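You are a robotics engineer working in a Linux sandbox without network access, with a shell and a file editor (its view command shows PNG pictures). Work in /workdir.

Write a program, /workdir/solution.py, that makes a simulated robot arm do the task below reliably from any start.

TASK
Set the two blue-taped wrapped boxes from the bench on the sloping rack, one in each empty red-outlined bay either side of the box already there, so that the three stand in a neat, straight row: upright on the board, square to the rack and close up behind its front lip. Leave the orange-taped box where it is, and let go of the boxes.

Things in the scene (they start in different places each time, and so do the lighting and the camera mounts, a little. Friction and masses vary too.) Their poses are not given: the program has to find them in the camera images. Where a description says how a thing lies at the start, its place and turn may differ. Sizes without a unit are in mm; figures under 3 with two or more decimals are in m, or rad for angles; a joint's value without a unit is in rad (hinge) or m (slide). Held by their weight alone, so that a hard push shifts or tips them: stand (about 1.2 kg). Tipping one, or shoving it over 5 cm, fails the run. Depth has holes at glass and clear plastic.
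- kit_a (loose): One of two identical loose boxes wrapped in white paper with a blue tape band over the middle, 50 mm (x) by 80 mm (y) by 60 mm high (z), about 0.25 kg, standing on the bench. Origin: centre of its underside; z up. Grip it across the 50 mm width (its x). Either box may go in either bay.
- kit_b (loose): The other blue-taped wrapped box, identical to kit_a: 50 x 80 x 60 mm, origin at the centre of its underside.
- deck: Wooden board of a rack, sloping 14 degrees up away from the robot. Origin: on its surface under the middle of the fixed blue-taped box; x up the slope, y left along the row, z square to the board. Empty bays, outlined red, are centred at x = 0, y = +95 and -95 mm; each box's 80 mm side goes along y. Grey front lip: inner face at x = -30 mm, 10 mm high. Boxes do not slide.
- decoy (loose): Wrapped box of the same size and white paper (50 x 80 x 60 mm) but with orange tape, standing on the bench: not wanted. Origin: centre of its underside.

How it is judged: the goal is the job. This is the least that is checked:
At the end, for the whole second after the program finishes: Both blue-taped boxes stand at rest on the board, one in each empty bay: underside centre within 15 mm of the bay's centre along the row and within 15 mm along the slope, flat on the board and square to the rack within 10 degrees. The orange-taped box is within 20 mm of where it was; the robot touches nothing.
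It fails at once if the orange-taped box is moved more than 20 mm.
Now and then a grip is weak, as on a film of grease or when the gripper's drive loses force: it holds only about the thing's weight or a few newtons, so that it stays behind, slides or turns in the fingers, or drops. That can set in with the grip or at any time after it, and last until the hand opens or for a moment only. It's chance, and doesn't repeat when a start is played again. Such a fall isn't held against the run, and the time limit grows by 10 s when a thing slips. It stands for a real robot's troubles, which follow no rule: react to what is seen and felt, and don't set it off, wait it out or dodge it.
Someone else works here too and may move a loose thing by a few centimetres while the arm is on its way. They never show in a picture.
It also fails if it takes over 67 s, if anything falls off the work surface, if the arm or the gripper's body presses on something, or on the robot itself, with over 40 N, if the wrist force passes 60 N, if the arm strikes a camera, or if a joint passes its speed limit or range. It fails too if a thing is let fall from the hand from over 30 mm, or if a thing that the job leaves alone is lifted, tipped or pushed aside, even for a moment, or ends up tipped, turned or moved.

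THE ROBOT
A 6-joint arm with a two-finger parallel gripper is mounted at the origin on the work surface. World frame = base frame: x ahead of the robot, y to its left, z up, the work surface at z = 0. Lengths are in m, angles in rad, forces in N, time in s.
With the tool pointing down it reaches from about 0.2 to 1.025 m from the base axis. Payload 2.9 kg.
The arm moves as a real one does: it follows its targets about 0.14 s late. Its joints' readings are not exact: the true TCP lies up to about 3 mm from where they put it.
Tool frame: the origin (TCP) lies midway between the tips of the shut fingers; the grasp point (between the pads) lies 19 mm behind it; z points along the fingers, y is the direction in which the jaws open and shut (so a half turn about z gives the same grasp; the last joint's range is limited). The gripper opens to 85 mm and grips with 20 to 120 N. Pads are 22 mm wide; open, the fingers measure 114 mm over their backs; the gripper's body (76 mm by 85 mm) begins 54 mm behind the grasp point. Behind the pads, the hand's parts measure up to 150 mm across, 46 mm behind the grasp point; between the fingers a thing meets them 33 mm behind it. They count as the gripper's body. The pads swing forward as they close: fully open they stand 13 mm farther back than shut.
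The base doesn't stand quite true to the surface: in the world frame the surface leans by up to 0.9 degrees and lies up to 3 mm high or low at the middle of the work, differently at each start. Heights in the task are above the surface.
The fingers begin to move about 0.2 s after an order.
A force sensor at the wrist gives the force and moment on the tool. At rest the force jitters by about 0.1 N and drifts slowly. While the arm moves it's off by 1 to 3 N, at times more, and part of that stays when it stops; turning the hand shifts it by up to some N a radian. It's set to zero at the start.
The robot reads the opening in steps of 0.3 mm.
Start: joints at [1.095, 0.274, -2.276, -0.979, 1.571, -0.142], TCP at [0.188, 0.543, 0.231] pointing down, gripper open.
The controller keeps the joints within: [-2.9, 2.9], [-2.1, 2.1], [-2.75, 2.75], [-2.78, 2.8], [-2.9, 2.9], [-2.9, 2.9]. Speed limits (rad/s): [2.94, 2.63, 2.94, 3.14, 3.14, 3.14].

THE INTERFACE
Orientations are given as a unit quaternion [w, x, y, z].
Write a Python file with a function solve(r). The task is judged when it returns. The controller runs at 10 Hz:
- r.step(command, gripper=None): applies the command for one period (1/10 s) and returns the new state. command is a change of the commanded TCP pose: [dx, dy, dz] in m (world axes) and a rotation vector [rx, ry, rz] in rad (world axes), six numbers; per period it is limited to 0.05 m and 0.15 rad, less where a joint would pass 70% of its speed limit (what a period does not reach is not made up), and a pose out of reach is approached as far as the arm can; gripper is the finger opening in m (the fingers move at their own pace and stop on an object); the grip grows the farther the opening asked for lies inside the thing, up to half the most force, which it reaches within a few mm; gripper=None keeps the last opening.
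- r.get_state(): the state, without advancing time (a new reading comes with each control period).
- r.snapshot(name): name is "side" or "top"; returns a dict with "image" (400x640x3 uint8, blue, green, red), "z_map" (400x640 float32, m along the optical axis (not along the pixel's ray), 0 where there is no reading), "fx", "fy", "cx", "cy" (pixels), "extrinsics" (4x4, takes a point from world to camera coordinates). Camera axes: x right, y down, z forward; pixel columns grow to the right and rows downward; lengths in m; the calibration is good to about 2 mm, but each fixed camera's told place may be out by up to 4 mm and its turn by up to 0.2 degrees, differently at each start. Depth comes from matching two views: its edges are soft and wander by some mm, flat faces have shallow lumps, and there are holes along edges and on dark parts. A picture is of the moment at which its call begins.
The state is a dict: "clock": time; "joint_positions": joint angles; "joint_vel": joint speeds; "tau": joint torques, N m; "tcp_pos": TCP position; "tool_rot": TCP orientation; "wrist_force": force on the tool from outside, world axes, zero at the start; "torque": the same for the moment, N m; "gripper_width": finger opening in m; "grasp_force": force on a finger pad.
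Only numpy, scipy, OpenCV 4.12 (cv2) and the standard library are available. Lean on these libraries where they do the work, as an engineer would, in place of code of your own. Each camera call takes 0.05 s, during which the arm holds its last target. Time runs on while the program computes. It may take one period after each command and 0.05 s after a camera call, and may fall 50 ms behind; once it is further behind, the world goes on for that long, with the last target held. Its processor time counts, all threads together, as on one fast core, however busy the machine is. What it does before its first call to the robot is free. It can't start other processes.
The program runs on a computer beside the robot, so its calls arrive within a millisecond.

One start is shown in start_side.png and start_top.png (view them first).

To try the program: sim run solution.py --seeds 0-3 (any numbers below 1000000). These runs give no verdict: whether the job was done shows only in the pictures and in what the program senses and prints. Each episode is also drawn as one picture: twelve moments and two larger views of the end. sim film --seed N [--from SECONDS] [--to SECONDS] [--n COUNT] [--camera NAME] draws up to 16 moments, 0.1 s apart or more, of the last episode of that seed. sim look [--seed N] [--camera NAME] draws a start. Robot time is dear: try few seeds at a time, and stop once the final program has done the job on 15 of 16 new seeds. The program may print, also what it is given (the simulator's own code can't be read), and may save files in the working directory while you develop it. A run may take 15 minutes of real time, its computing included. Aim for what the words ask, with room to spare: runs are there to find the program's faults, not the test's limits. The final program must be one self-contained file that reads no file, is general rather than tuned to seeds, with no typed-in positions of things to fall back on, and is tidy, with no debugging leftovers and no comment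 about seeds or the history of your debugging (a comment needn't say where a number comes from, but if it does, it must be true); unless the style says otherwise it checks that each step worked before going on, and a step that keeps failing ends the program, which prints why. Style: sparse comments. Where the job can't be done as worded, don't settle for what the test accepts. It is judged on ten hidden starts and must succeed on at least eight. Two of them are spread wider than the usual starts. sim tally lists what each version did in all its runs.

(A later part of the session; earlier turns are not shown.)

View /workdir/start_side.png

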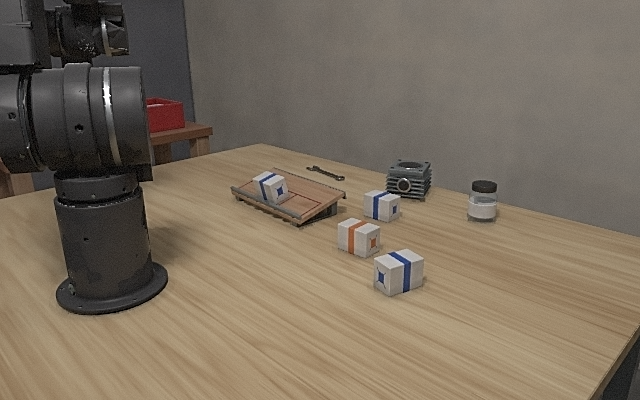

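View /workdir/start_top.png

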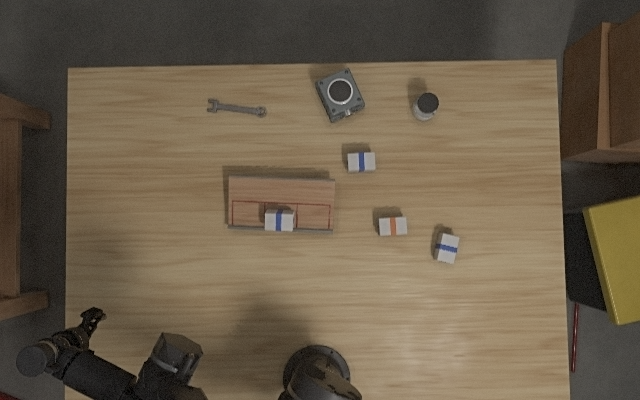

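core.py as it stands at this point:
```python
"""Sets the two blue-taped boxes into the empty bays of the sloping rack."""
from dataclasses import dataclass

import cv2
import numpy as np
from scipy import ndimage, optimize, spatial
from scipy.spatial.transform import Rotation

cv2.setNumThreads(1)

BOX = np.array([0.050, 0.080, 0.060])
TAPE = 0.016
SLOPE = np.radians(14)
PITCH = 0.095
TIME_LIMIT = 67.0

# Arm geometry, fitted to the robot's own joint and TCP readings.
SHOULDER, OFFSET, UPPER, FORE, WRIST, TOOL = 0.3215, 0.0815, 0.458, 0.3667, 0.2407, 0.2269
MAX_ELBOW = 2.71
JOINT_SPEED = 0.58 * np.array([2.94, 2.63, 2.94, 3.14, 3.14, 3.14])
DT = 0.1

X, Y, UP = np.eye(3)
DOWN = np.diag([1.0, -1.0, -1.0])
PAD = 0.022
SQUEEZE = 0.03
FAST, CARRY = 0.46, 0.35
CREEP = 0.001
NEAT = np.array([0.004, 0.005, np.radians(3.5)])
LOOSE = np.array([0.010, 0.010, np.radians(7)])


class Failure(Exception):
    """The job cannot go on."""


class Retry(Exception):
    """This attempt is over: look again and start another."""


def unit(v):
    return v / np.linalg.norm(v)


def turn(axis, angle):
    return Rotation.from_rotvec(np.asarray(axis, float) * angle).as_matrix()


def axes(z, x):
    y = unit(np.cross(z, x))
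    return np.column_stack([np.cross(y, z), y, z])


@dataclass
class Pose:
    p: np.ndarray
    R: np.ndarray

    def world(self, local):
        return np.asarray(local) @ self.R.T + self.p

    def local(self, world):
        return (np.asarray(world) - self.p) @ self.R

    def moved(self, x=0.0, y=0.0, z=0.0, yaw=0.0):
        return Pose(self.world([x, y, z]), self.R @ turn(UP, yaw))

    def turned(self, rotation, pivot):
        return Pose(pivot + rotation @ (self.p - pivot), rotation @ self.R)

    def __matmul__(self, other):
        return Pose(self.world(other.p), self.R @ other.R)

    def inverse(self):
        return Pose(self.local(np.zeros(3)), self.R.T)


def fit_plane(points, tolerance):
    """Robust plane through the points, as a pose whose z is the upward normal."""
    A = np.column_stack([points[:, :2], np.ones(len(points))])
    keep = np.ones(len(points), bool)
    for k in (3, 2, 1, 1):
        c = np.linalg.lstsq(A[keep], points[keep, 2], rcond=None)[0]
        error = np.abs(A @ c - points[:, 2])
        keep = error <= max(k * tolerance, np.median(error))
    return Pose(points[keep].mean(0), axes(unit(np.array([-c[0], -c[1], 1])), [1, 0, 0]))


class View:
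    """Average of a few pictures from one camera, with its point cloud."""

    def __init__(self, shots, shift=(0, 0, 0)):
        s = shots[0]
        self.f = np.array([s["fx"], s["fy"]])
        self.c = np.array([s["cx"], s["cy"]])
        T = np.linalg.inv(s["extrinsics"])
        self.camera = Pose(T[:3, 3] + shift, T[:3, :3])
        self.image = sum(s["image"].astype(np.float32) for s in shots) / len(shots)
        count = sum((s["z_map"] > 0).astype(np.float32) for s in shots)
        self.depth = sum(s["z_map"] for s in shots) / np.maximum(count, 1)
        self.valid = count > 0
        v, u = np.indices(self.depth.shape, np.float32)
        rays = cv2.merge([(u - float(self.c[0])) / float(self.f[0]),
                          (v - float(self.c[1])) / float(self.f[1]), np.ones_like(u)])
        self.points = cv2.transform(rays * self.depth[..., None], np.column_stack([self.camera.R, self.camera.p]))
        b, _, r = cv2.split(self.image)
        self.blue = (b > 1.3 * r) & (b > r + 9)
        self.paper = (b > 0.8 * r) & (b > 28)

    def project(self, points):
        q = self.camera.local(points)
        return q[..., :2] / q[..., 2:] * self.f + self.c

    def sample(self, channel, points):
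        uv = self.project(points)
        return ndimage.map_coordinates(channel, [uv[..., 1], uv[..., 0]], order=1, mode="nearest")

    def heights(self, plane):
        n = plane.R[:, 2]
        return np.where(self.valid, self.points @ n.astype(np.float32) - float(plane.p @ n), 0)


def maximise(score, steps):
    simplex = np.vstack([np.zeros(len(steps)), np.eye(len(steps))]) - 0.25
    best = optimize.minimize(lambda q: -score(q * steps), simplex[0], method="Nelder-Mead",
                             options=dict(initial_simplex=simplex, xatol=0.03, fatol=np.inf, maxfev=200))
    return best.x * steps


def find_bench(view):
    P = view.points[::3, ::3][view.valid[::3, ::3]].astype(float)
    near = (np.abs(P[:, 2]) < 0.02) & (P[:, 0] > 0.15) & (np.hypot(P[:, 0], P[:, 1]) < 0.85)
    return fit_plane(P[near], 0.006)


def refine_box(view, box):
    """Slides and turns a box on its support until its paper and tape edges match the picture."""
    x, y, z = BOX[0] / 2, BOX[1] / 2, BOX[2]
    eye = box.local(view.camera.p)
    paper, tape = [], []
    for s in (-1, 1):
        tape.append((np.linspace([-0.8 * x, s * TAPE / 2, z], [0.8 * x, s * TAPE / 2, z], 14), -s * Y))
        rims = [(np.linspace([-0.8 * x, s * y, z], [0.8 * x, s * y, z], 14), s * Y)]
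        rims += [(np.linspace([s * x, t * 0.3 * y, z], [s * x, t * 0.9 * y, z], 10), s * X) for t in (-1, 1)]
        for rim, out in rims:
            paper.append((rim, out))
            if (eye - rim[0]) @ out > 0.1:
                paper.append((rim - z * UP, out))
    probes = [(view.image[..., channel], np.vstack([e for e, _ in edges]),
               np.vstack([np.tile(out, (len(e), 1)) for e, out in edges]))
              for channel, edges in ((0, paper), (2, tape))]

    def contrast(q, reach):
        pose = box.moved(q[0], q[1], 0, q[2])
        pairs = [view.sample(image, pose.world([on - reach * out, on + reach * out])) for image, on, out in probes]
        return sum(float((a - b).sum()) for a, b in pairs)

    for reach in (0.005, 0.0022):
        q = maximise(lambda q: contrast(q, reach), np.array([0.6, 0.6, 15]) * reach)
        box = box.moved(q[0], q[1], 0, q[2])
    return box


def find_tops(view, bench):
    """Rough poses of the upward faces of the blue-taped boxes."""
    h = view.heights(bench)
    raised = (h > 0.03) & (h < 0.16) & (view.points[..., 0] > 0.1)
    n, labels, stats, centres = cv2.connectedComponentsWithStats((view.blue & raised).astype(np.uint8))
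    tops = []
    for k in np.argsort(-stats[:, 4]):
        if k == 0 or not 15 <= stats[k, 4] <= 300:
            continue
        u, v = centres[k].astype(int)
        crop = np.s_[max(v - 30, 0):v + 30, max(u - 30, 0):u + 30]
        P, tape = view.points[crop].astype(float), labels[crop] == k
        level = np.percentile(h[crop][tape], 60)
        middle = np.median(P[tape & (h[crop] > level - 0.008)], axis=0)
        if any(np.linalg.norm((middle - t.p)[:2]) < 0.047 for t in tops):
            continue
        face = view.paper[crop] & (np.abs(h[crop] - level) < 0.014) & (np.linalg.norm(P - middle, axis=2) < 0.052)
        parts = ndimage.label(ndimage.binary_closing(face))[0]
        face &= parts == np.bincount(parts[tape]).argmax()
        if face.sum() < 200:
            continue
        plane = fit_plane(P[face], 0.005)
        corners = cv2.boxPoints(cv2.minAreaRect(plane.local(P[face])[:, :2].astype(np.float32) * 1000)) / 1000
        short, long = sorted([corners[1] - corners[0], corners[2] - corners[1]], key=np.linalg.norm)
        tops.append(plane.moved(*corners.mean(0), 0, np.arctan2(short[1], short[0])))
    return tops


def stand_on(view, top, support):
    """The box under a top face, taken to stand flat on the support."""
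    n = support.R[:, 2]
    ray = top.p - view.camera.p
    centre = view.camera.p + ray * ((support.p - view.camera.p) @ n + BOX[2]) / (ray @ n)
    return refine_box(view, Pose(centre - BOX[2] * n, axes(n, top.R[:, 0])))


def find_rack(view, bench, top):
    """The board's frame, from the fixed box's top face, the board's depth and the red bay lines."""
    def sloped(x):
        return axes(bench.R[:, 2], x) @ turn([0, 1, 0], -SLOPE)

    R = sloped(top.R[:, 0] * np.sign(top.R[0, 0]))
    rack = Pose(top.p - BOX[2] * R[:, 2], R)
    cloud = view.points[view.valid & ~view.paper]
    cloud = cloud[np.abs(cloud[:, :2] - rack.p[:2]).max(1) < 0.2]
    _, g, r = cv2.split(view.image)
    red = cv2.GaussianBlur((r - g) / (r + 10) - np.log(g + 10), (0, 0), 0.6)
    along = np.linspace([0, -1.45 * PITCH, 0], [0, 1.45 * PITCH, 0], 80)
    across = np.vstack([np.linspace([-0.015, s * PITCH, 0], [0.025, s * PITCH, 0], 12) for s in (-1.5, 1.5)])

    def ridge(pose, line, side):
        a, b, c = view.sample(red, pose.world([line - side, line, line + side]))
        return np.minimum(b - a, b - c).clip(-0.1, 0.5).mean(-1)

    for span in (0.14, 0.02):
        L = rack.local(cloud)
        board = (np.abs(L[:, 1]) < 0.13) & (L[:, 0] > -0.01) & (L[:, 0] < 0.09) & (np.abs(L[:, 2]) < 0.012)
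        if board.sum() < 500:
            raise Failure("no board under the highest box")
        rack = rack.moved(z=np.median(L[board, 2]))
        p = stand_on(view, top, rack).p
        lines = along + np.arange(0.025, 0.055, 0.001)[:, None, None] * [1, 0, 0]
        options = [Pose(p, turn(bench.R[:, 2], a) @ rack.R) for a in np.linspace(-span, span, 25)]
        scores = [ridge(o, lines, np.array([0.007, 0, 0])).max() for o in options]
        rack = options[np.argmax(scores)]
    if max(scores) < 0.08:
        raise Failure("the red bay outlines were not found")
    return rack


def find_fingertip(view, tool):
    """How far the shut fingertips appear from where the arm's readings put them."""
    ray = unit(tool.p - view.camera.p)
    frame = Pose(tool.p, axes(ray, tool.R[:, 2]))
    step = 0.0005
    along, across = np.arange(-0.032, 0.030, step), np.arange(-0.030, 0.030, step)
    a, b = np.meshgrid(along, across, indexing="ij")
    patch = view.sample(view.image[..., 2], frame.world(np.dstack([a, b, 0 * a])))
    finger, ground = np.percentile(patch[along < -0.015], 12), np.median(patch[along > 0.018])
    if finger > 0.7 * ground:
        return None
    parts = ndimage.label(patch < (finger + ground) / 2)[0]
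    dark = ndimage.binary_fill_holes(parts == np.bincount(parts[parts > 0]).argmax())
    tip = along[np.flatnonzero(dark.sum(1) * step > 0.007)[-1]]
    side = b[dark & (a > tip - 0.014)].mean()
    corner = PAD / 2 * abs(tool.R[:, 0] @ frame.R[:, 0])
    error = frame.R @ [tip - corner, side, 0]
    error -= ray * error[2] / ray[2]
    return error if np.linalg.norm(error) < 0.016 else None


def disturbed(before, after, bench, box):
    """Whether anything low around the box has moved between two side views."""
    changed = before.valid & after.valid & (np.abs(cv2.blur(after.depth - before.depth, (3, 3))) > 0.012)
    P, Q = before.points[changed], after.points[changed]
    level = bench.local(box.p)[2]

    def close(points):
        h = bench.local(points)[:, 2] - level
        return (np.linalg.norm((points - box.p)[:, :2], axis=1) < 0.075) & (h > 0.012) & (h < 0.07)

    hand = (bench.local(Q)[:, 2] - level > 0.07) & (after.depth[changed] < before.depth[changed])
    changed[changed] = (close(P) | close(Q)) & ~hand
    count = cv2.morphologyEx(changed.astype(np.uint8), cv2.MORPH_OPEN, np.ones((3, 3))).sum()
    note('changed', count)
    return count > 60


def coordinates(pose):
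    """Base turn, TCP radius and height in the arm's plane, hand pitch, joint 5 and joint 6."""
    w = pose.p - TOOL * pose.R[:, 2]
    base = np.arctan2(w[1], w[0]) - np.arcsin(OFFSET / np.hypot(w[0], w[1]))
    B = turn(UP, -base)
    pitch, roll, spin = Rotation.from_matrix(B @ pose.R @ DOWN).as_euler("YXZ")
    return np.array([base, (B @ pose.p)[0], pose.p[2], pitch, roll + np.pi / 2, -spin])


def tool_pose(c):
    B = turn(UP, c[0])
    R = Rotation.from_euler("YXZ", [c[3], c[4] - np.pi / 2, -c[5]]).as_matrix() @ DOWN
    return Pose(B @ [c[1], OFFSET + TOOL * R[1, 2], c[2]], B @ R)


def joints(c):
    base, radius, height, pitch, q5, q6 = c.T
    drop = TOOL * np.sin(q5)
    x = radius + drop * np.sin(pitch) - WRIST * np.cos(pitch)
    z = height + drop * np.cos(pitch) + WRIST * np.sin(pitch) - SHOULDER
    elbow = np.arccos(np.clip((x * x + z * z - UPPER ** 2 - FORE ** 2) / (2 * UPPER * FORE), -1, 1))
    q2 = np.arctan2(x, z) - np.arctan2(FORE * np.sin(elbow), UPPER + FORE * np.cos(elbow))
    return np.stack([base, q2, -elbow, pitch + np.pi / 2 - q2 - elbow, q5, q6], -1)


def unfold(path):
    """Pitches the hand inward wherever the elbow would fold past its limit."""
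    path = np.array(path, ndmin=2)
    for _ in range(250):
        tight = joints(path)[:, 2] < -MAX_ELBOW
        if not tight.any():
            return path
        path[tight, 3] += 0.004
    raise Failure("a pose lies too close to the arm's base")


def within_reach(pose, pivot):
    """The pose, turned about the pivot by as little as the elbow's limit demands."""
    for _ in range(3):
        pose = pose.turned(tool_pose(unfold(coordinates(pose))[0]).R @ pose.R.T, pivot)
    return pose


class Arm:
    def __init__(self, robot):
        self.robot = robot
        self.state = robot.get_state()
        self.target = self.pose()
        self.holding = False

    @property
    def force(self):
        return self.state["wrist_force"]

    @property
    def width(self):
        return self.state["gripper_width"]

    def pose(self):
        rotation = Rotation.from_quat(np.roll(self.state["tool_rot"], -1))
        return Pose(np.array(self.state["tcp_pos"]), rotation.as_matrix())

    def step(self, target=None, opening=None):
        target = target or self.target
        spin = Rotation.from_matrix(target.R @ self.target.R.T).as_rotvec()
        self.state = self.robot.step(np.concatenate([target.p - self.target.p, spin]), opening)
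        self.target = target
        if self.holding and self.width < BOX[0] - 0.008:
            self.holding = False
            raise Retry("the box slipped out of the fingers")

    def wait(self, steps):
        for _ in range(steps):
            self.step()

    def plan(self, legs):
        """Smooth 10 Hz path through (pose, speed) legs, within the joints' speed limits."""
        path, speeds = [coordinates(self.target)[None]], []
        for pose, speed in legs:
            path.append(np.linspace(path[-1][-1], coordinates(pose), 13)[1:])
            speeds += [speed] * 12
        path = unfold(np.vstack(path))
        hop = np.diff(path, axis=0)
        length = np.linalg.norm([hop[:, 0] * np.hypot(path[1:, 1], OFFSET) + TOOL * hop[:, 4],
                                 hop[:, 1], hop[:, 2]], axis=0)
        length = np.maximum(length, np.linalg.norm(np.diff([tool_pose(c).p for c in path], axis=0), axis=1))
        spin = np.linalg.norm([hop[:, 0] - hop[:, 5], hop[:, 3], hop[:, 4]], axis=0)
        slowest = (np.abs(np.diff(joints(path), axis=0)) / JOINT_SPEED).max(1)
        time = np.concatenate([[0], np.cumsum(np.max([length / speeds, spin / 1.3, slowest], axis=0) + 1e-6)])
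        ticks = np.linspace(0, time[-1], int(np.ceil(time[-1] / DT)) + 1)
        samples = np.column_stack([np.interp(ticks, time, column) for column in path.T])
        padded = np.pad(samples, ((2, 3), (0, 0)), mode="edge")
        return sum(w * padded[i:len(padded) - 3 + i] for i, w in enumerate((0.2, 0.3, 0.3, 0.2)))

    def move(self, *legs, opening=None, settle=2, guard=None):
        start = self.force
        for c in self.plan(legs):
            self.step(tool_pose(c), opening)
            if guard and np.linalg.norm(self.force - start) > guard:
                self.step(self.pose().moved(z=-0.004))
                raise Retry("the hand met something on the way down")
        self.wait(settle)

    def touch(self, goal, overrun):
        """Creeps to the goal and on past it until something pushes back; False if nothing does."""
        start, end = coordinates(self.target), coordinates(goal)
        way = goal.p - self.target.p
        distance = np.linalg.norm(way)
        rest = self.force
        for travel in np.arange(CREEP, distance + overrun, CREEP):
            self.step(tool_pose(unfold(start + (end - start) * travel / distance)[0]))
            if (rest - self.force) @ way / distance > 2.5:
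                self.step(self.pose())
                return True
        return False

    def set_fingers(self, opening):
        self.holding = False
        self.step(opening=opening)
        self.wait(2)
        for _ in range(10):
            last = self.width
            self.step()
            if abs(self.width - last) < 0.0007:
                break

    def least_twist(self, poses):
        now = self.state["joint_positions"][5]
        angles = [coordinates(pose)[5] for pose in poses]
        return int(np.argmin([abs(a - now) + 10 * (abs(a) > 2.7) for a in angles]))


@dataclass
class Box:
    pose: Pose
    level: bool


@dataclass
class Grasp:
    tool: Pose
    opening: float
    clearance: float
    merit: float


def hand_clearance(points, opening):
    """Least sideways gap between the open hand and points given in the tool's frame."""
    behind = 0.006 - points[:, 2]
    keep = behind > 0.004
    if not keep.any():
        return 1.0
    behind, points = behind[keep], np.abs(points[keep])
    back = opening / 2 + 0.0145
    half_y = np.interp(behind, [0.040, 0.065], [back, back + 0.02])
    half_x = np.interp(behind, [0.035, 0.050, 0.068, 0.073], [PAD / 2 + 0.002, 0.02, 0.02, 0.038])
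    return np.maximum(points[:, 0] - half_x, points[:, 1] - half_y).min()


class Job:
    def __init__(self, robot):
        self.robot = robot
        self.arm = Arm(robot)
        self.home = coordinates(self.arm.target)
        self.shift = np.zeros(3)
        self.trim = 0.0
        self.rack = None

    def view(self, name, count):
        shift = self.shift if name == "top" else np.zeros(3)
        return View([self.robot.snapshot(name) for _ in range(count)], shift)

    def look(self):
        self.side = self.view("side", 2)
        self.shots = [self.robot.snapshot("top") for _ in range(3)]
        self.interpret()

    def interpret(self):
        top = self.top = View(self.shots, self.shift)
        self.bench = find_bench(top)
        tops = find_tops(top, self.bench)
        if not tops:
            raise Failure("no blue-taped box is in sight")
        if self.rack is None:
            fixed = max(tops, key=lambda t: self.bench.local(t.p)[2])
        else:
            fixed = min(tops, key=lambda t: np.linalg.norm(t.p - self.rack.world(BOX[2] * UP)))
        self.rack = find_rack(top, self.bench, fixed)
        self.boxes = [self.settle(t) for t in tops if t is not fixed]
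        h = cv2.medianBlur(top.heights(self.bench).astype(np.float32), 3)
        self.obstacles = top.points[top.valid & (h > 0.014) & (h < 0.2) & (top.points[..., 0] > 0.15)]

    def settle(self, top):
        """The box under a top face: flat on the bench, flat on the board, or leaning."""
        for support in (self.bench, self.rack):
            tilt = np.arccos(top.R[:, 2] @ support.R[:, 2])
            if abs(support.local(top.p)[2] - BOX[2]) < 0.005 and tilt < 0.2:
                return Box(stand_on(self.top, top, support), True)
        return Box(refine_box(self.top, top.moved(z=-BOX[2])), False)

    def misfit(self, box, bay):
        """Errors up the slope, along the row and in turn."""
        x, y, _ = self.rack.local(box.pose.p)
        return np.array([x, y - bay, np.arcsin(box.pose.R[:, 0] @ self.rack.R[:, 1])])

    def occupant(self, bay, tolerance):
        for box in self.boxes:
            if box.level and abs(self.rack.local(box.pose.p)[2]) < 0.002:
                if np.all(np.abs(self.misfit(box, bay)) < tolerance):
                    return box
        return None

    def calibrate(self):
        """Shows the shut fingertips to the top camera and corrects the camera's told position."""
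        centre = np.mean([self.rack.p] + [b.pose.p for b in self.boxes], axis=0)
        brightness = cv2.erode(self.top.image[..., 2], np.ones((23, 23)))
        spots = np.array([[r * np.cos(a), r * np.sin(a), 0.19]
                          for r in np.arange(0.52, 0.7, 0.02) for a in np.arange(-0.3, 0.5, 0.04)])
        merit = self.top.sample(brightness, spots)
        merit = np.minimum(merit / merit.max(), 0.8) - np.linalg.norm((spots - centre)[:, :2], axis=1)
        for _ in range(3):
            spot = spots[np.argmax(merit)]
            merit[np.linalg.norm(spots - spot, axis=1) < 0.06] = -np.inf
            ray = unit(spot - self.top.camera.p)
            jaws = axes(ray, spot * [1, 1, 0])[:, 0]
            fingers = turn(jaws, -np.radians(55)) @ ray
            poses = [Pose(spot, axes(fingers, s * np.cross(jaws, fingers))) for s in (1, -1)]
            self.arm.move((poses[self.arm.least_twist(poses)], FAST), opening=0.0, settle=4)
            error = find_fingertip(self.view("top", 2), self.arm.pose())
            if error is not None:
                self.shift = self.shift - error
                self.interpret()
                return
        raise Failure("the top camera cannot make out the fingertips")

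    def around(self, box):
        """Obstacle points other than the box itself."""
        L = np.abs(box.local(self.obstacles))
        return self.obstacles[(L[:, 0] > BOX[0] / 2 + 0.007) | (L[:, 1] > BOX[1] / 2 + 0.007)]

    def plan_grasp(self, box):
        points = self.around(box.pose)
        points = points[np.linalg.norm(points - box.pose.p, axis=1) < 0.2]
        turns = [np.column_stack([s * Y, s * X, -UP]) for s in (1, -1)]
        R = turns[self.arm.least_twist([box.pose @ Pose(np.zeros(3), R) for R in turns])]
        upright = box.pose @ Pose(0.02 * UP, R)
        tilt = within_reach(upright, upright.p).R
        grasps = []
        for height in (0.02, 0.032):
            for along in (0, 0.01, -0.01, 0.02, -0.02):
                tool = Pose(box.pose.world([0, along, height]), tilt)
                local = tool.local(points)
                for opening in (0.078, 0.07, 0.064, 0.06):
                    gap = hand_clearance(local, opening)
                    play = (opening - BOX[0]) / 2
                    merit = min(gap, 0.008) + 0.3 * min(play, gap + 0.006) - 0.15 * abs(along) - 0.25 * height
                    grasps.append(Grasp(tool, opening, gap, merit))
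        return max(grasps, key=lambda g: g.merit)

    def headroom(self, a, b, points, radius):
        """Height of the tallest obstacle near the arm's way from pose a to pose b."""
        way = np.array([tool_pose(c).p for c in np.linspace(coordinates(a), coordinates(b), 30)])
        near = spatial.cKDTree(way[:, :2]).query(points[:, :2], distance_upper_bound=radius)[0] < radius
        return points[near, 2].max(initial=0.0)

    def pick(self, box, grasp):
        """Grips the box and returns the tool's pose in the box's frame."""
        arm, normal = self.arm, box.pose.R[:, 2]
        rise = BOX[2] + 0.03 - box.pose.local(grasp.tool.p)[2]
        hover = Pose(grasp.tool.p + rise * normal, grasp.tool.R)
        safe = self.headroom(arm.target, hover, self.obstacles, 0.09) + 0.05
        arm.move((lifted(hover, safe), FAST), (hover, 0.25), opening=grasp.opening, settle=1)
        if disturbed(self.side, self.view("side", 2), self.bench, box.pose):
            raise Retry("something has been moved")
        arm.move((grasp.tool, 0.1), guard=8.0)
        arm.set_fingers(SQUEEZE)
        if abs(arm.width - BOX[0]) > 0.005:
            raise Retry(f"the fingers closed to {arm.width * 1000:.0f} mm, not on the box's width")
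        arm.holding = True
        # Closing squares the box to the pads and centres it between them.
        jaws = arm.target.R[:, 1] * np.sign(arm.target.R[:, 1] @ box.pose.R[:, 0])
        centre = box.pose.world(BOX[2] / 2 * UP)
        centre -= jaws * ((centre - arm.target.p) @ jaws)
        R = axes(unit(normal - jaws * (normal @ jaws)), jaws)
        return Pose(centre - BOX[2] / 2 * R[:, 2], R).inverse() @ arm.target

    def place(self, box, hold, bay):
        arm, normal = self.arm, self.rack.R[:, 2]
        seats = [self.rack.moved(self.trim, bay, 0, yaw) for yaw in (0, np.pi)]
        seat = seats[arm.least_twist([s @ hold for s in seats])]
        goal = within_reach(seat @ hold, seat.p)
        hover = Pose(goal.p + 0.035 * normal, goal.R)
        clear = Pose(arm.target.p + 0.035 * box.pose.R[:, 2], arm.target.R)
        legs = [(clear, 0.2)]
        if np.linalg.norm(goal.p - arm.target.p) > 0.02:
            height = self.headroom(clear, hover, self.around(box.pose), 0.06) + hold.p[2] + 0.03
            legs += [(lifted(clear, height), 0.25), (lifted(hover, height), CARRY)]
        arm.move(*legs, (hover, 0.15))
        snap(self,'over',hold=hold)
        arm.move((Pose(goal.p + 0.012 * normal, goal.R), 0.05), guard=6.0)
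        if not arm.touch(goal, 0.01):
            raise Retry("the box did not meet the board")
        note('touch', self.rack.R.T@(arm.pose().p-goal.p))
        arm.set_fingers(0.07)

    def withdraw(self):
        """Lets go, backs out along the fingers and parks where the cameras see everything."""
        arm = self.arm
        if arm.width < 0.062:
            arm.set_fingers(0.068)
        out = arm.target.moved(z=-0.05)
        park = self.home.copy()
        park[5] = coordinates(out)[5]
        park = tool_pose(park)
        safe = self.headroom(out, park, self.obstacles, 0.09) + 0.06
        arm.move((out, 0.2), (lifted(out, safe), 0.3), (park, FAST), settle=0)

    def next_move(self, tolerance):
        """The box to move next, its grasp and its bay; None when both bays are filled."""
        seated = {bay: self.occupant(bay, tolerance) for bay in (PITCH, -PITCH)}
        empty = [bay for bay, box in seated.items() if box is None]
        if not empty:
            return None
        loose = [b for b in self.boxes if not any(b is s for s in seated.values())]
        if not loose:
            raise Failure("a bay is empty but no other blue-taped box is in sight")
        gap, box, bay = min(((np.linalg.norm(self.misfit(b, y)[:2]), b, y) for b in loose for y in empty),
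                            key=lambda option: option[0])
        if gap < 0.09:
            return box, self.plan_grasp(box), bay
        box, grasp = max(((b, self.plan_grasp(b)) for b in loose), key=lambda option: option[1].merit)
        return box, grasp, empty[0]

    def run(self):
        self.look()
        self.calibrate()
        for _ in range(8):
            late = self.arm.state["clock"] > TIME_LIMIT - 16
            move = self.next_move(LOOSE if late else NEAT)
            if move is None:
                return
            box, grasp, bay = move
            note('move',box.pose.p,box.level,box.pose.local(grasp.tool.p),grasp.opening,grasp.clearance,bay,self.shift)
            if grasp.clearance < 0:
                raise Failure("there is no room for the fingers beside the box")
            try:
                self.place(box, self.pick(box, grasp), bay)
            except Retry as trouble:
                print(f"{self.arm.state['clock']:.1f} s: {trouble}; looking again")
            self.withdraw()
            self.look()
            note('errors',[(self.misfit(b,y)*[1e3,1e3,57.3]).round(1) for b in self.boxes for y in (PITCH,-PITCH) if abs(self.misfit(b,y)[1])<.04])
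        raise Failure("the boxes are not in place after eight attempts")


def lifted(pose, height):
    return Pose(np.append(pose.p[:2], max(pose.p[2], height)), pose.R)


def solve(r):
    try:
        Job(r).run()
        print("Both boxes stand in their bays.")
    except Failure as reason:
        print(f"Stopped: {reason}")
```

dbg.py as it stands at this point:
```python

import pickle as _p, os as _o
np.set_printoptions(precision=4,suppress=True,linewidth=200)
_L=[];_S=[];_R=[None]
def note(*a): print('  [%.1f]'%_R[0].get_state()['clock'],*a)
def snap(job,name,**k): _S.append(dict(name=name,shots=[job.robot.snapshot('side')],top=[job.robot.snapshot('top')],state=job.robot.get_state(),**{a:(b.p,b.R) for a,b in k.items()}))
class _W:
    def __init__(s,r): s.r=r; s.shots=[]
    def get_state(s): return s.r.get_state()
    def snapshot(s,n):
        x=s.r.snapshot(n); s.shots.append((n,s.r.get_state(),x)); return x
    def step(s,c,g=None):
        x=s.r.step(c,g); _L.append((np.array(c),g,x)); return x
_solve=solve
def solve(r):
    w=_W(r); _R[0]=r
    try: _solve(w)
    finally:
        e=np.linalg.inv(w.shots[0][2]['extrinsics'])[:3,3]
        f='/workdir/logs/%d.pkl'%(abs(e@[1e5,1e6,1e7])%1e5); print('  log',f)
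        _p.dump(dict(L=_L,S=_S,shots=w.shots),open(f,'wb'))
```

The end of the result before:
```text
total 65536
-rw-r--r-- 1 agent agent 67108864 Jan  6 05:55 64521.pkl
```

```bash
cd /workdir; rm logs/*; python3 - <<'E'
s=open('core.py').read()
s=s.replace('''        self.obstacles = top.points[top.valid & (h > 0.014) & (h < 0.2) & (top.points[..., 0] > 0.15)]
''','''        robot = cv2.dilate((h > 0.19).astype(np.uint8), np.ones((21, 21))) > 0
        self.raised = top.valid & (h > 0.014) & ~robot & (top.points[..., 0] > 0.15)
        self.obstacles = top.points[self.raised]
''')
a=s.index('        L = np.abs(box.local(self.obstacles))'); b=s.index('    def plan_grasp')
s=s[:a]+'''        corners = box.world(np.array(list(np.ndindex(2, 2, 2))) * BOX - BOX * [0.5, 0.5, 0])
        own = np.zeros(self.raised.shape, np.uint8)
        cv2.fillConvexPoly(own, cv2.convexHull(self.top.project(corners).round().astype(np.int32)), 1)
        own = cv2.dilate(own, cv2.getStructuringElement(cv2.MORPH_ELLIPSE, (7, 7)))
        return self.top.points[self.raised & (own == 0)]

'''+s[b:]
s=s.replace("        note('touch',","        note('yaws',np.degrees(np.arctan2(box.pose.R[1,1],box.pose.R[0,1])),np.degrees(np.arctan2(seat.R[1,1],seat.R[0,1])))\n        note('touch',")
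open('core.py','w').write(s)
s=open('dbg.py').read()
s=s.replace("s.shots.append((n,s.r.get_state(),x)); return x","s.shots.append((n,s.r.get_state(),x)); return x").replace("_p.dump(dict(L=_L,S=_S,shots=w.shots),open(f,'wb'))","""sh=[(n,st,dict(x,z_map=(x['z_map']*1e4).clip(0,65000).astype('u2'))) for n,st,x in w.shots[:46]]
        _p.dump(dict(L=_L,S=[{k:v for k,v in x.items() if k not in('shots','top')} for x in _S],shots=sh),open(f,'wb'))""").replace("top=[job.robot.snapshot('top')],","")
open('dbg.py','w').write(s)
E
cat core.py dbg.py > dev.py; sim run dev.py --seeds 10-13
```

```text
seed 10: ran (31.97 s, 0.42 s of it while the program computed)
  peaks (forces smoothed over 0.04 s; joint_speed as a share of its limit): {'wrist_N': 15.51, 'joint_speed': 0.28}
  printed:
      [3.2] move [ 0.5645 -0.2642  0.0017] True [-0.   -0.    0.02] 0.078 0.06404702085229205 0.095 [ 0.0004 -0.002   0.    ]
      [5.7] changed 0
      [13.6] yaws 131.83699630999442 -98.20129976266688
      [13.6] touch [ 0.0015  0.0007 -0.0007]
      [16.4] errors [array([ 1.4, -4.1,  0.2])]
      [16.4] move [ 0.3979 -0.4074  0.0023] True [-0.    0.    0.02] 0.078 0.12730499388328784 -0.095 [ 0.0004 -0.002   0.    ]
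      [19.6] changed 0
      [27.5] yaws 144.82606709155493 -98.15316146372777
      [27.5] touch [ 0.0011  0.0004 -0.0012]
      [30.6] errors [array([ 1.2, -4.2,  0.1]), array([ 0.5, -2.1, -0.4])]
    Both boxes stand in their bays.
      log /workdir/logs/53380.pkl
seed 11: ran (27.39 s, 0.34 s of it while the program computed)
  peaks (forces smoothed over 0.04 s; joint_speed as a share of its limit): {'wrist_N': 27.32, 'joint_speed': 0.5}
  printed:
      [2.9] move [ 0.4294 -0.0899 -0.0058] True [0.   0.   0.02] 0.078 0.06460508711795676 0.095 [ 0.0058 -0.0009  0.    ]
      [4.3] changed 27
      [11.4] yaws 115.72927987765742 79.31195993109715
      [11.4] touch [0.0012 0.0007 0.0024]
      [13.8] errors [array([-1.1, -0.8, -0. ])]
      [13.8] move [ 0.5288 -0.1704 -0.0048] True [ 0.   -0.    0.02] 0.078 0.11700071490210552 -0.095 [ 0.0058 -0.0009  0.    ]
      [16.5] changed 0
      [23.2] yaws 53.0095284005983 79.20528886152191
      [23.2] touch [0.0007 0.0001 0.0008]
      [26.1] errors [array([-1.4, -0.6, -0.5]), array([-1.2, -1. ,  0.1])]
    Both boxes stand in their bays.
      log /workdir/logs/80879.pkl
seed 12: ran (57.71 s, 0.71 s of it while the program computed)
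  peaks (forces smoothed over 0.04 s; joint_speed as a share of its limit): {'wrist_N': 31.05, 'joint_speed': 0.35}
  printed:
      [3.0] move [ 0.59   -0.3144  0.0039] True [-0.    0.    0.02] 0.078 0.056989959291836506 0.095 [ 0.0002 -0.0104  0.    ]
      [5.2] changed 18
      [13.5] yaws 148.5504482419485 -97.39187660729186
      [13.5] touch [ 0.0007  0.0009 -0.0021]
      [16.0] errors [array([  3.3, -12.3,  -0.1])]
      [16.0] move [0.57   0.3665 0.0392] True [-0.    0.    0.02] 0.078 0.0363034138993192 0.095 [ 0.0002 -0.0104  0.    ]
      [17.6] changed 0
      [22.9] yaws 82.45061063079274 82.57318663517243
      [22.9] touch [0.0014 0.0008 0.0004]
      [25.4] errors [array([ 3.1, -0.9,  0.7])]
      [25.4] move [ 0.4912 -0.1095  0.0018] True [ 0.   -0.    0.02] 0.078 0.08409476587805831 -0.095 [ 0.0002 -0.0104  0.    ]
      [28.1] changed 0
    30.6 s: the box slipped out of the fingers; looking again
      [33.9] errors [array([ 3.1, -0.7,  0.8])]
      [33.9] move [ 0.4879 -0.1159  0.0018] True [ 0.   -0.    0.02] 0.078 0.07648271998747086 -0.095 [ 0.0002 -0.0104  0.    ]
      [36.4] changed 9
      [43.8] yaws 153.49679193764652 -97.7273933300337
      [43.8] touch [ 0.0009  0.0003 -0.0011]
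      [46.5] errors [array([ 2.7, -0.8,  1. ]), array([  2. , -12.6,  -0.7])]
      [46.5] move [0.5456 0.1791 0.0396] True [-0.   -0.    0.02] 0.078 0.05438839002631238 -0.095 [ 0.0002 -0.0104  0.    ]
      [48.4] changed 0
      [53.6] yaws 81.69389890192494 82.34395085690235
      [53.6] touch [0.0012 0.0004 0.0005]
      [56.3] errors [array([ 2.4, -1.3,  1. ]), array([ 2. , -0.7, -0. ])]
    Both boxes stand in their bays.
      log /workdir/logs/25829.pkl
seed 13: ran (59.32 s, 0.67 s of it while the program computed)
  peaks (forces smoothed over 0.04 s; joint_speed as a share of its limit): {'wrist_N': 21.63, 'joint_speed': 0.42}; upsets: ['kit_a was moved 32 mm at 2.3 s']
  printed:
      [3.1] move [ 0.5432 -0.3669 -0.0032] True [-0.   -0.    0.02] 0.078 0.0312517203373821 0.095 [-0.0025 -0.0039  0.    ]
      [5.5] changed 0
    8.0 s: the box slipped out of the fingers; looking again
      [12.1] errors []
      [12.1] move [ 0.5421 -0.3683 -0.0032] True [-0.    0.    0.02] 0.078 0.03246755893935047 0.095 [-0.0025 -0.0039  0.    ]
      [15.4] changed 0
    17.9 s: the box slipped out of the fingers; looking again
      [21.9] errors []
      [21.9] move [ 0.5406 -0.3696 -0.0032] True [-0.    0.    0.02] 0.078 0.0319972242007341 0.095 [-0.0025 -0.0039  0.    ]
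      [25.2] changed 0
      [33.0] yaws 130.09237035888245 -95.26544498133958
      [33.0] touch [0.0012 0.0005 0.001 ]
      [35.9] errors [array([-0.6, -5.2,  1.1])]
      [35.9] move [0.6547 0.2722 0.0342] True [-0.   -0.    0.02] 0.078 0.03970290110374954 0.095 [-0.0025 -0.0039  0.    ]
      [37.7] changed 0
      [42.8] yaws 85.69636044428998 84.58850707370121
      [42.8] touch [0.0008 0.0006 0.0006]
      [45.7] errors [array([-1.1,  1.4, -0.5])]
      [45.7] move [ 0.4306 -0.1512 -0.0016] True [-0.    0.    0.02] 0.078 0.09500983206728103 -0.095 [-0.0025 -0.0039  0.    ]
      [48.2] changed 0
      [54.9] yaws 87.13346452217448 84.34673627978349
      [54.9] touch [0.0008 0.0006 0.0008]
      [58.0] errors [array([-1.5,  0.3, -0.2]), array([-0.8,  1.6, -0.9])]
    Both boxes stand in their bays.
      log /workdir/logs/39759.pkl
seed 10 drawn, picture: /workdir/pics/film_28_10.png
seed 11 drawn, picture: /workdir/pics/film_28_11.png
seed 12 drawn, picture: /workdir/pics/film_28_12.png
seed 13 drawn, picture: /workdir/pics/film_28_13.png
4 run
```

```bash
cd /workdir; cat > a5.py <<'E'
import pickle,sys
from core import *
np.set_printoptions(precision=4,suppress=True,linewidth=200)
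def load(f):
    d=pickle.load(open('logs/%s.pkl'%f,'rb'))
    for n,st,x in d['shots']: x['z_map']=x['z_map'].astype('f4')/1e4
    return d
def tp(s): return Pose(s['tcp_pos'],Rotation.from_quat(np.roll(s['tool_rot'],-1)).as_matrix())
def trace(d,a,b):
    for c,g,s in d['L']:
        if a<=s['clock']<=b: print('%.2f'%s['clock'],(s['tcp_pos']*1e3).round(1),s['wrist_force'].round(1),s['torque'].round(2),'%.1f %.1f'%(s['gripper_width']*1e3,s['grasp_force']),g)
if __name__=='__main__':
    ims=[]
    for f in sys.argv[1:]:
        d=load(f); v=View([x[2] for x in d['shots'][5:7]]); t=tp(d['shots'][5][1]); e=find_fingertip(v,t); print(e)
        u=v.project(t.p); c=u.round().astype(int)
        im=cv2.resize(np.clip(v.image[c[1]-22:c[1]+22,c[0]-32:c[0]+22]*1.6,0,255).astype('u1'),None,fx=9,fy=9,interpolation=cv2.INTER_CUBIC)
        for p,col in ((t.p,(0,255,0)),(t.p+e,(0,0,255))):
            for k in (-.011,0,.011):
                q=(v.project(p+k*t.R[:,0])-(c-[32,22])+.5)*9-.5; cv2.circle(im,tuple(q.round().astype(int).tolist()),2,col,-1)
        ims.append(im)
    cv2.imwrite('z.png',np.hstack(ims))
E
python3 a5.py 53380 80879 25829 39759; python3 -c "
from a5 import *
d=load(39759); trace(d,6.3,8.3); print(); trace(d,16.4,18.0);print(); trace(d,26.5,27.6);print(); trace(d,31,34); print();trace(load(25829),29.3,30.8);print();trace(load(80879),4.2,7)"
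```

View /workdir/z.png

```text
[-0.0003  0.002   0.    ]
[-0.0057  0.0009  0.    ]
[-0.      0.0103  0.    ]
[0.0026 0.0039 0.    ]
6.34 [ 543.7 -366.5   41.7] [1.6 0.7 0.1] [-0.   -0.01 -0.05] 78.1 0.0 None
6.44 [ 543.7 -366.5   33.3] [1.6 0.1 0.3] [-0.   -0.01 -0.05] 78.1 0.0 None
6.54 [ 543.6 -366.3   25.5] [2.4 0.5 0.1] [-0.   -0.01 -0.04] 78.1 0.0 None
6.64 [ 543.3 -366.2   19.9] [ 1.   0.6 -0.6] [ 0.   -0.01 -0.03] 78.1 0.0 None
6.74 [ 543.4 -366.2   17.3] [ 0.7  0.5 -0.5] [-0.01 -0.01 -0.03] 78.1 0.0 None
6.84 [ 543.6 -366.4   17.1] [1.  0.4 0.2] [-0.   -0.01 -0.03] 78.1 0.0 None
6.94 [ 543.7 -366.4   17.2] [0.8 0.7 0. ] [-0.   -0.   -0.03] 78.1 0.0 0.03
7.04 [ 543.7 -366.5   17.2] [ 1.   0.3 -0.1] [-0.   -0.01 -0.03] 78.1 0.0 None
7.14 [ 543.7 -366.5   17.2] [1.2 0.4 0.1] [ 0.   -0.01 -0.03] 65.4 0.0 None
7.24 [ 544.  -366.3   17.4] [2.9 1.6 2.2] [ 0.06 -0.15 -0.03] 50.5 0.0 None
7.34 [ 544.1 -366.6   17.6] [2.5 3.  3.1] [ 0.61 -0.27 -0.04] 49.4 61.5 None
7.44 [ 544.1 -366.6   17.6] [2.6 1.4 1.2] [ 0.25 -0.38 -0.05] 49.4 61.6 None
7.54 [ 544.  -366.8   17.6] [ 1.3  0.9 -0.3] [ 0.11 -0.05 -0.03] 50.0 12.7 None
7.64 [ 543.7 -366.6   17.5] [ 2.4  0.7 -0.1] [ 0.16 -0.33 -0.05] 50.0 7.6 None
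7.74 [ 543.6 -366.5   22.5] [ 1.7  0.9 -1.7] [ 0.08 -0.07 -0.05] 50.0 6.8 None
7.84 [ 545.1 -367.9   38.8] [ 0.9  0.1 -0.7] [-0.18  0.17 -0.03] 50.0 4.0 None
7.94 [ 545.6 -368.3   60.2] [ 1.4 -0.  -0.2] [-0.01 -0.01 -0.04] 47.5 0.0 None
8.04 [ 546.  -368.6   84.4] [ 1.2 -0.1  0.4] [-0.   -0.02 -0.04] 31.7 0.0 None
8.14 [ 546.6 -369.1  108.8] [1.6 0.6 1.1] [ 0.    0.   -0.04] 30.1 0.0 0.068
8.24 [ 547.6 -370.   122.8] [1.4 0.5 1.5] [-0.   -0.02 -0.04] 30.1 0.0 None

16.48 [ 542.1 -367.7   19.9] [ 1.3  0.9 -0.2] [ 0.   -0.01 -0.05] 78.1 0.0 None
16.57 [ 542.1 -367.8   17.3] [1.6 0.3 0. ] [ 0.   -0.01 -0.04] 78.1 0.0 None
16.68 [ 542.3 -368.    17.2] [1.9 0.7 0.5] [-0.   -0.01 -0.05] 78.1 0.0 None
16.77 [ 542.4 -368.    17.3] [1.7 0.6 0.3] [-0.01 -0.01 -0.04] 78.1 0.0 0.03
16.88 [ 542.4 -368.    17.3] [1.9 0.6 0.1] [-0.01  0.   -0.05] 78.1 0.0 None
16.98 [ 542.4 -368.1   17.3] [1.8 0.5 0.2] [-0.   -0.01 -0.05] 65.4 0.0 None
17.07 [ 542.5 -368.1   17.4] [2.6 1.3 2.4] [ 0.04 -0.14 -0.05] 50.5 0.3 None
17.18 [ 542.7 -368.3   17.7] [-0.7  2.5  4.1] [ 0.45  0.4  -0.03] 49.4 61.5 None
17.27 [ 542.7 -368.3   17.7] [-0.5  2.8  4.3] [ 0.48  0.37 -0.02] 49.4 61.5 None
17.38 [ 542.7 -368.3   17.6] [ 1.2  0.9 -1.9] [ 0.02  0.07 -0.05] 49.7 20.3 None
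17.48 [ 542.4 -368.1   17.5] [ 2.4  0.4 -0.3] [-0.02 -0.21 -0.07] 50.0 10.9 None
17.57 [ 542.4 -368.    22.6] [ 1.3  1.  -2.4] [ 0.06 -0.05 -0.04] 50.0 9.9 None
17.68 [ 543.8 -369.3   38.9] [ 0.2 -0.4 -1.3] [-0.16  0.15 -0.03] 50.0 5.8 None
17.77 [ 544.3 -369.7   60.3] [ 2.1 -0.2 -0.4] [-0.01 -0.02 -0.04] 47.2 0.0 None
17.88 [ 544.7 -370.1   84.6] [ 1.2  0.1 -0.1] [-0.01 -0.01 -0.05] 31.5 0.0 None
17.98 [ 545.4 -370.6  108.9] [1.1 0.8 1.6] [-0.   -0.   -0.04] 30.1 0.0 0.068

26.58 [ 540.9 -369.3   17.3] [1.2 0.6 0.3] [ 0.   -0.   -0.04] 78.1 0.0 0.03
26.68 [ 540.9 -369.3   17.3] [1.3 0.5 0.2] [ 0.   -0.01 -0.04] 78.1 0.0 None
26.78 [ 540.9 -369.3   17.3] [1.1 0.7 0.3] [ 0.01 -0.01 -0.04] 65.4 0.0 None
26.88 [ 541.1 -369.3   17.5] [2.7 1.  2.6] [ 0.06 -0.15 -0.04] 50.5 0.2 None
26.98 [ 541.2 -369.5   17.7] [-1.2  2.4  4.4] [ 0.43  0.42 -0.02] 49.4 61.5 None
27.08 [ 541.2 -369.5   17.7] [-1.   2.4  4.5] [ 0.47  0.42 -0.01] 49.4 61.5 None
27.18 [ 541.2 -369.5   17.7] [-1.   2.3  4.3] [ 0.47  0.41 -0.01] 49.4 61.5 None
27.28 [ 541.  -369.4   17.7] [ 3.4 -0.8  0.8] [-0.23 -0.41 -0.08] 49.4 61.7 None
27.38 [ 540.8 -369.2   22.5] [ 1.1  1.1 -4.6] [ 0.   -0.   -0.05] 49.1 62.4 None
27.48 [ 542.2 -370.4   38.6] [ 2.2  0.3 -3.5] [-0.03 -0.04 -0.05] 49.1 62.4 None
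27.58 [ 542.6 -370.8   60. ] [ 1.7 -0.5 -3. ] [-0.02 -0.02 -0.05] 49.1 62.4 None

31.03 [643.7 278.7  83.4] [ 0.  -0.1 -2.4] [0.02 0.28 0.01] 49.1 62.4 None
31.13 [644.3 278.9  78.5] [ 0.1  0.2 -2.4] [0.02 0.28 0.  ] 49.1 62.4 None
31.23 [645.  279.1  73.5] [ 0.4 -0.3 -3.1] [0.04 0.29 0.02] 49.1 62.4 None
31.33 [645.7 279.3  69.3] [ 0.3  0.3 -2.9] [0.03 0.27 0.  ] 49.1 62.4 None
31.43 [646.2 279.5  66.6] [ 0.1 -0.2 -3.1] [0.04 0.28 0.01] 49.1 62.4 None
31.53 [646.5 279.6  65.4] [ 0.1 -0.1 -3. ] [0.03 0.29 0.01] 49.1 62.4 None
31.63 [646.9 279.3  65.4] [ 0.4 -0.1 -2.9] [0.03 0.28 0.01] 49.1 62.4 None
31.73 [647.2 278.6  65.4] [ 0.6 -0.1 -2.7] [0.02 0.27 0.01] 49.1 62.4 None
31.83 [647.7 278.1  65.5] [ 0.3 -0.  -2.7] [0.02 0.27 0.01] 49.1 62.4 None
31.93 [648.2 277.9  64.5] [ 0.   0.3 -2.7] [0.02 0.28 0.01] 49.1 62.4 None
32.03 [648.4 277.7  63.1] [ 0.5  0.1 -3. ] [0.03 0.27 0.01] 49.1 62.4 None
32.13 [648.5 277.6  61.8] [ 0.5 -0.  -2.7] [0.02 0.28 0.02] 49.1 62.4 None
32.23 [648.7 277.6  60.8] [ 0.5 -0.2 -2.5] [0.03 0.28 0.01] 49.1 62.4 None
32.33 [649.  277.5  60. ] [ 0.7  0.1 -2.8] [0.03 0.28 0.02] 49.1 62.4 None
32.43 [649.3 277.5  59. ] [ 0.4  0.1 -2.8] [0.02 0.28 0.02] 49.1 62.4 None
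32.53 [649.5 277.5  58.1] [ 0.9  0.2 -2.5] [0.03 0.28 0.02] 49.1 62.4 None
32.63 [649.7 277.5  57.1] [ 0.7 -0.2 -2.7] [0.03 0.28 0.02] 49.1 62.4 None
32.73 [649.9 277.4  56.1] [ 0.1  0.2 -2.4] [0.02 0.27 0.01] 49.1 62.4 None
32.83 [650.2 277.4  55.1] [ 0.7 -0.  -2.9] [0.03 0.28 0.01] 49.1 62.4 None
32.93 [650.7 277.5  54.6] [-6.5 -2.8  9.8] [-0.19  1.05 -0.  ] 49.1 63.7 None
33.03 [651.3 277.7  54.6] [-9.1 -2.1 16.2] [-0.18  1.59 -0.08] 49.1 64.4 None
33.13 [651.3 277.7  54.7] [-7.6 -1.4 12.2] [-0.08  1.43 -0.01] 49.1 64.2 0.07
33.23 [651.3 277.7  54.7] [-7.7 -1.5 12.3] [-0.08  1.43 -0.01] 49.1 64.2 None
33.33 [651.3 277.7  54.6] [ 0.1  0.1 -0.1] [0.01 0.17 0.02] 62.4 0.0 None
33.43 [651.3 277.7  54.6] [0.4 0.1 0.2] [0.01 0.16 0.01] 70.1 0.0 None
33.53 [651.3 277.7  54.6] [0.5 0.1 0. ] [0.01 0.15 0.02] 70.1 0.0 None
33.63 [651.3 277.7  54.6] [ 0.5 -0.   0. ] [0.01 0.17 0.01] 70.1 0.0 None
33.73 [651.2 277.6  55. ] [ 0.7  0.5 -0.8] [0.01 0.16 0.01] 70.1 0.0 None
33.83 [649.9 277.2  61.2] [ 0.4 -0.1 -0.7] [0.02 0.15 0.02] 70.1 0.0 None
33.93 [646.7 276.2  75.1] [-0.1  0.1 -0.3] [ 0.02  0.17 -0.  ] 70.1 0.0 None

29.32 [ 489.7 -108.4   21.9] [-0.   0.6 -0. ] [-0.03 -0.03  0.04] 78.1 0.0 None
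29.43 [ 490.4 -108.7   21.9] [-0.6  0.8  0.3] [-0.03 -0.03  0.03] 78.1 0.0 None
29.52 [ 490.7 -108.8   22.1] [-0.7  0.7  0.3] [-0.03 -0.03  0.04] 78.1 0.0 0.03
29.62 [ 490.9 -108.9   22.2] [-0.5  0.6  0.1] [-0.03 -0.02  0.04] 78.1 0.0 None
29.73 [ 491.  -109.    22.2] [-0.8  0.7  0.1] [-0.04 -0.02  0.03] 65.4 0.0 None
29.82 [ 491.3 -109.    22.5] [1.3 4.5 4.2] [ 0.77 -0.4   0.03] 50.5 2.1 None
29.93 [ 491.5 -109.1   22.7] [-4.6  3.2 10.1] [0.58 0.72 0.05] 49.4 60.2 None
30.02 [ 491.5 -109.1   22.7] [-4.8  3.1 10.1] [0.58 0.73 0.04] 49.4 60.2 None
30.12 [ 491.5 -109.2   22.6] [-0.6  0.6 -1.5] [-0.03  0.03  0.01] 49.7 19.6 None
30.23 [ 491.  -109.1   22.6] [ 0.3  2.  -1.3] [ 0.26 -0.23  0.01] 50.0 7.9 None
30.32 [ 491.7 -109.3   28.3] [-0.1 -0.1 -2.1] [ 0.09 -0.07 -0.  ] 50.0 6.5 None
30.43 [ 492.4 -109.6   42.8] [-0.7 -1.  -1. ] [-0.14  0.05  0.  ] 50.0 3.9 None
30.52 [ 492.2 -109.6   62.9] [-1.1  0.5 -0.1] [-0.01 -0.02  0.01] 47.2 0.0 None
30.62 [ 492.9 -109.8   86.9] [-1.  -0.4 -0.1] [-0.02 -0.    0.01] 31.5 0.0 None
30.73 [ 494.6 -110.5  111.1] [-0.6  1.7  0.6] [-0.01 -0.02  0.02] 30.1 0.0 0.068

4.25 [427.3 -90.5  85.6] [ 0.1  0.3 -0.8] [-0.02 -0.03 -0.01] 78.1 0.0 None
4.45 [428.6 -89.5  84.5] [0.3 0.  0.1] [-0.   -0.02 -0.01] 78.1 0.0 None
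4.55 [430.2 -90.   85.6] [0.4 0.  0.6] [-0.01 -0.03 -0.01] 78.1 0.0 None
4.65 [431.3 -90.3  83.2] [ 0.5 -0.1  0.6] [-0.   -0.02 -0.01] 78.1 0.0 None
4.75 [431.4 -90.3  76.7] [ 0.5  0.6 -0.2] [-0.01 -0.01 -0.01] 78.1 0.0 None
4.85 [431.4 -90.3  68.3] [ 0.7 -0.1  0.6] [-0.01 -0.02 -0.01] 78.1 0.0 None
4.95 [430.9 -90.1  58.9] [ 1.  -0.6 -0.5] [-0.   -0.02 -0.  ] 78.1 0.0 None
5.05 [430.  -89.7  49.5] [ 0.  -0.7  0.3] [-0.01 -0.02  0.  ] 78.1 0.0 None
5.15 [428.4 -89.1  40.3] [0.1 0.4 0.7] [-0.   -0.01 -0.  ] 78.1 0.0 None
5.25 [426.1 -88.1  31.3] [ 0.3 -0.3  0.5] [ 0.   -0.   -0.01] 78.1 0.0 None
5.35 [425.2 -87.8  23.1] [0.  0.3 0.1] [ 0.   -0.01  0.  ] 78.1 0.0 None
5.45 [425.3 -87.8  17.2] [ 0.2 -0.1  0. ] [0.01 0.   0.  ] 78.1 0.0 None
5.55 [426.6 -88.4  14.5] [ 0.3  0.2 -0. ] [-0.   -0.01 -0.  ] 78.1 0.0 None
5.65 [428.2 -89.   14.5] [0.5 0.  0.2] [ 0.   -0.01 -0.  ] 78.1 0.0 None
5.75 [428.9 -89.2  14.9] [ 0.4 -0.4  0.3] [-0.  0. -0.] 78.1 0.0 0.03
5.85 [429.2 -89.1  14.9] [ 0.5 -0.4  0.3] [-0.    0.   -0.01] 78.1 0.0 None
5.95 [429.5 -89.2  15. ] [ 0.6 -0.4  0.2] [ 0.01  0.01 -0.01] 65.4 0.0 None
6.05 [429.8 -89.2  15.1] [2.6 2.  4.5] [ 0.41 -0.66  0.  ] 50.5 2.0 None
6.15 [430.  -89.3  15.4] [-3.7  1.5  8.3] [0.37 0.66 0.03] 49.4 60.7 None
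6.25 [430.  -89.3  15.4] [-3.7  1.5  8.3] [0.41 0.67 0.03] 49.4 60.7 None
6.35 [430.  -89.3  15.4] [-3.9  1.4  8.2] [0.39 0.67 0.04] 49.4 60.7 None
6.45 [429.8 -89.2  15.4] [ 2.1 -0.8  0.7] [-0.11 -0.53 -0.02] 49.1 62.3 None
6.55 [429.5 -89.1  19.4] [ 0.1  0.3 -4.2] [-0.01 -0.02 -0.  ] 49.1 62.4 None
6.65 [429.4 -89.1  32.4] [ 0.4  0.5 -4.1] [-0.01 -0.04  0.  ] 49.1 62.4 None
6.75 [429.7 -89.2  52.8] [ 0.1  0.5 -2.7] [-0.01 -0.02  0.  ] 49.1 62.4 None
6.85 [431.6 -90.   78.3] [ 0.4  0.3 -3. ] [-0.02 -0.07 -0.  ] 49.1 62.4 None
6.95 [433.3 -90.2 104.5] [ 1.2 -1.4 -2.4] [-0.11 -0.02  0.01] 49.1 62.4 None
```

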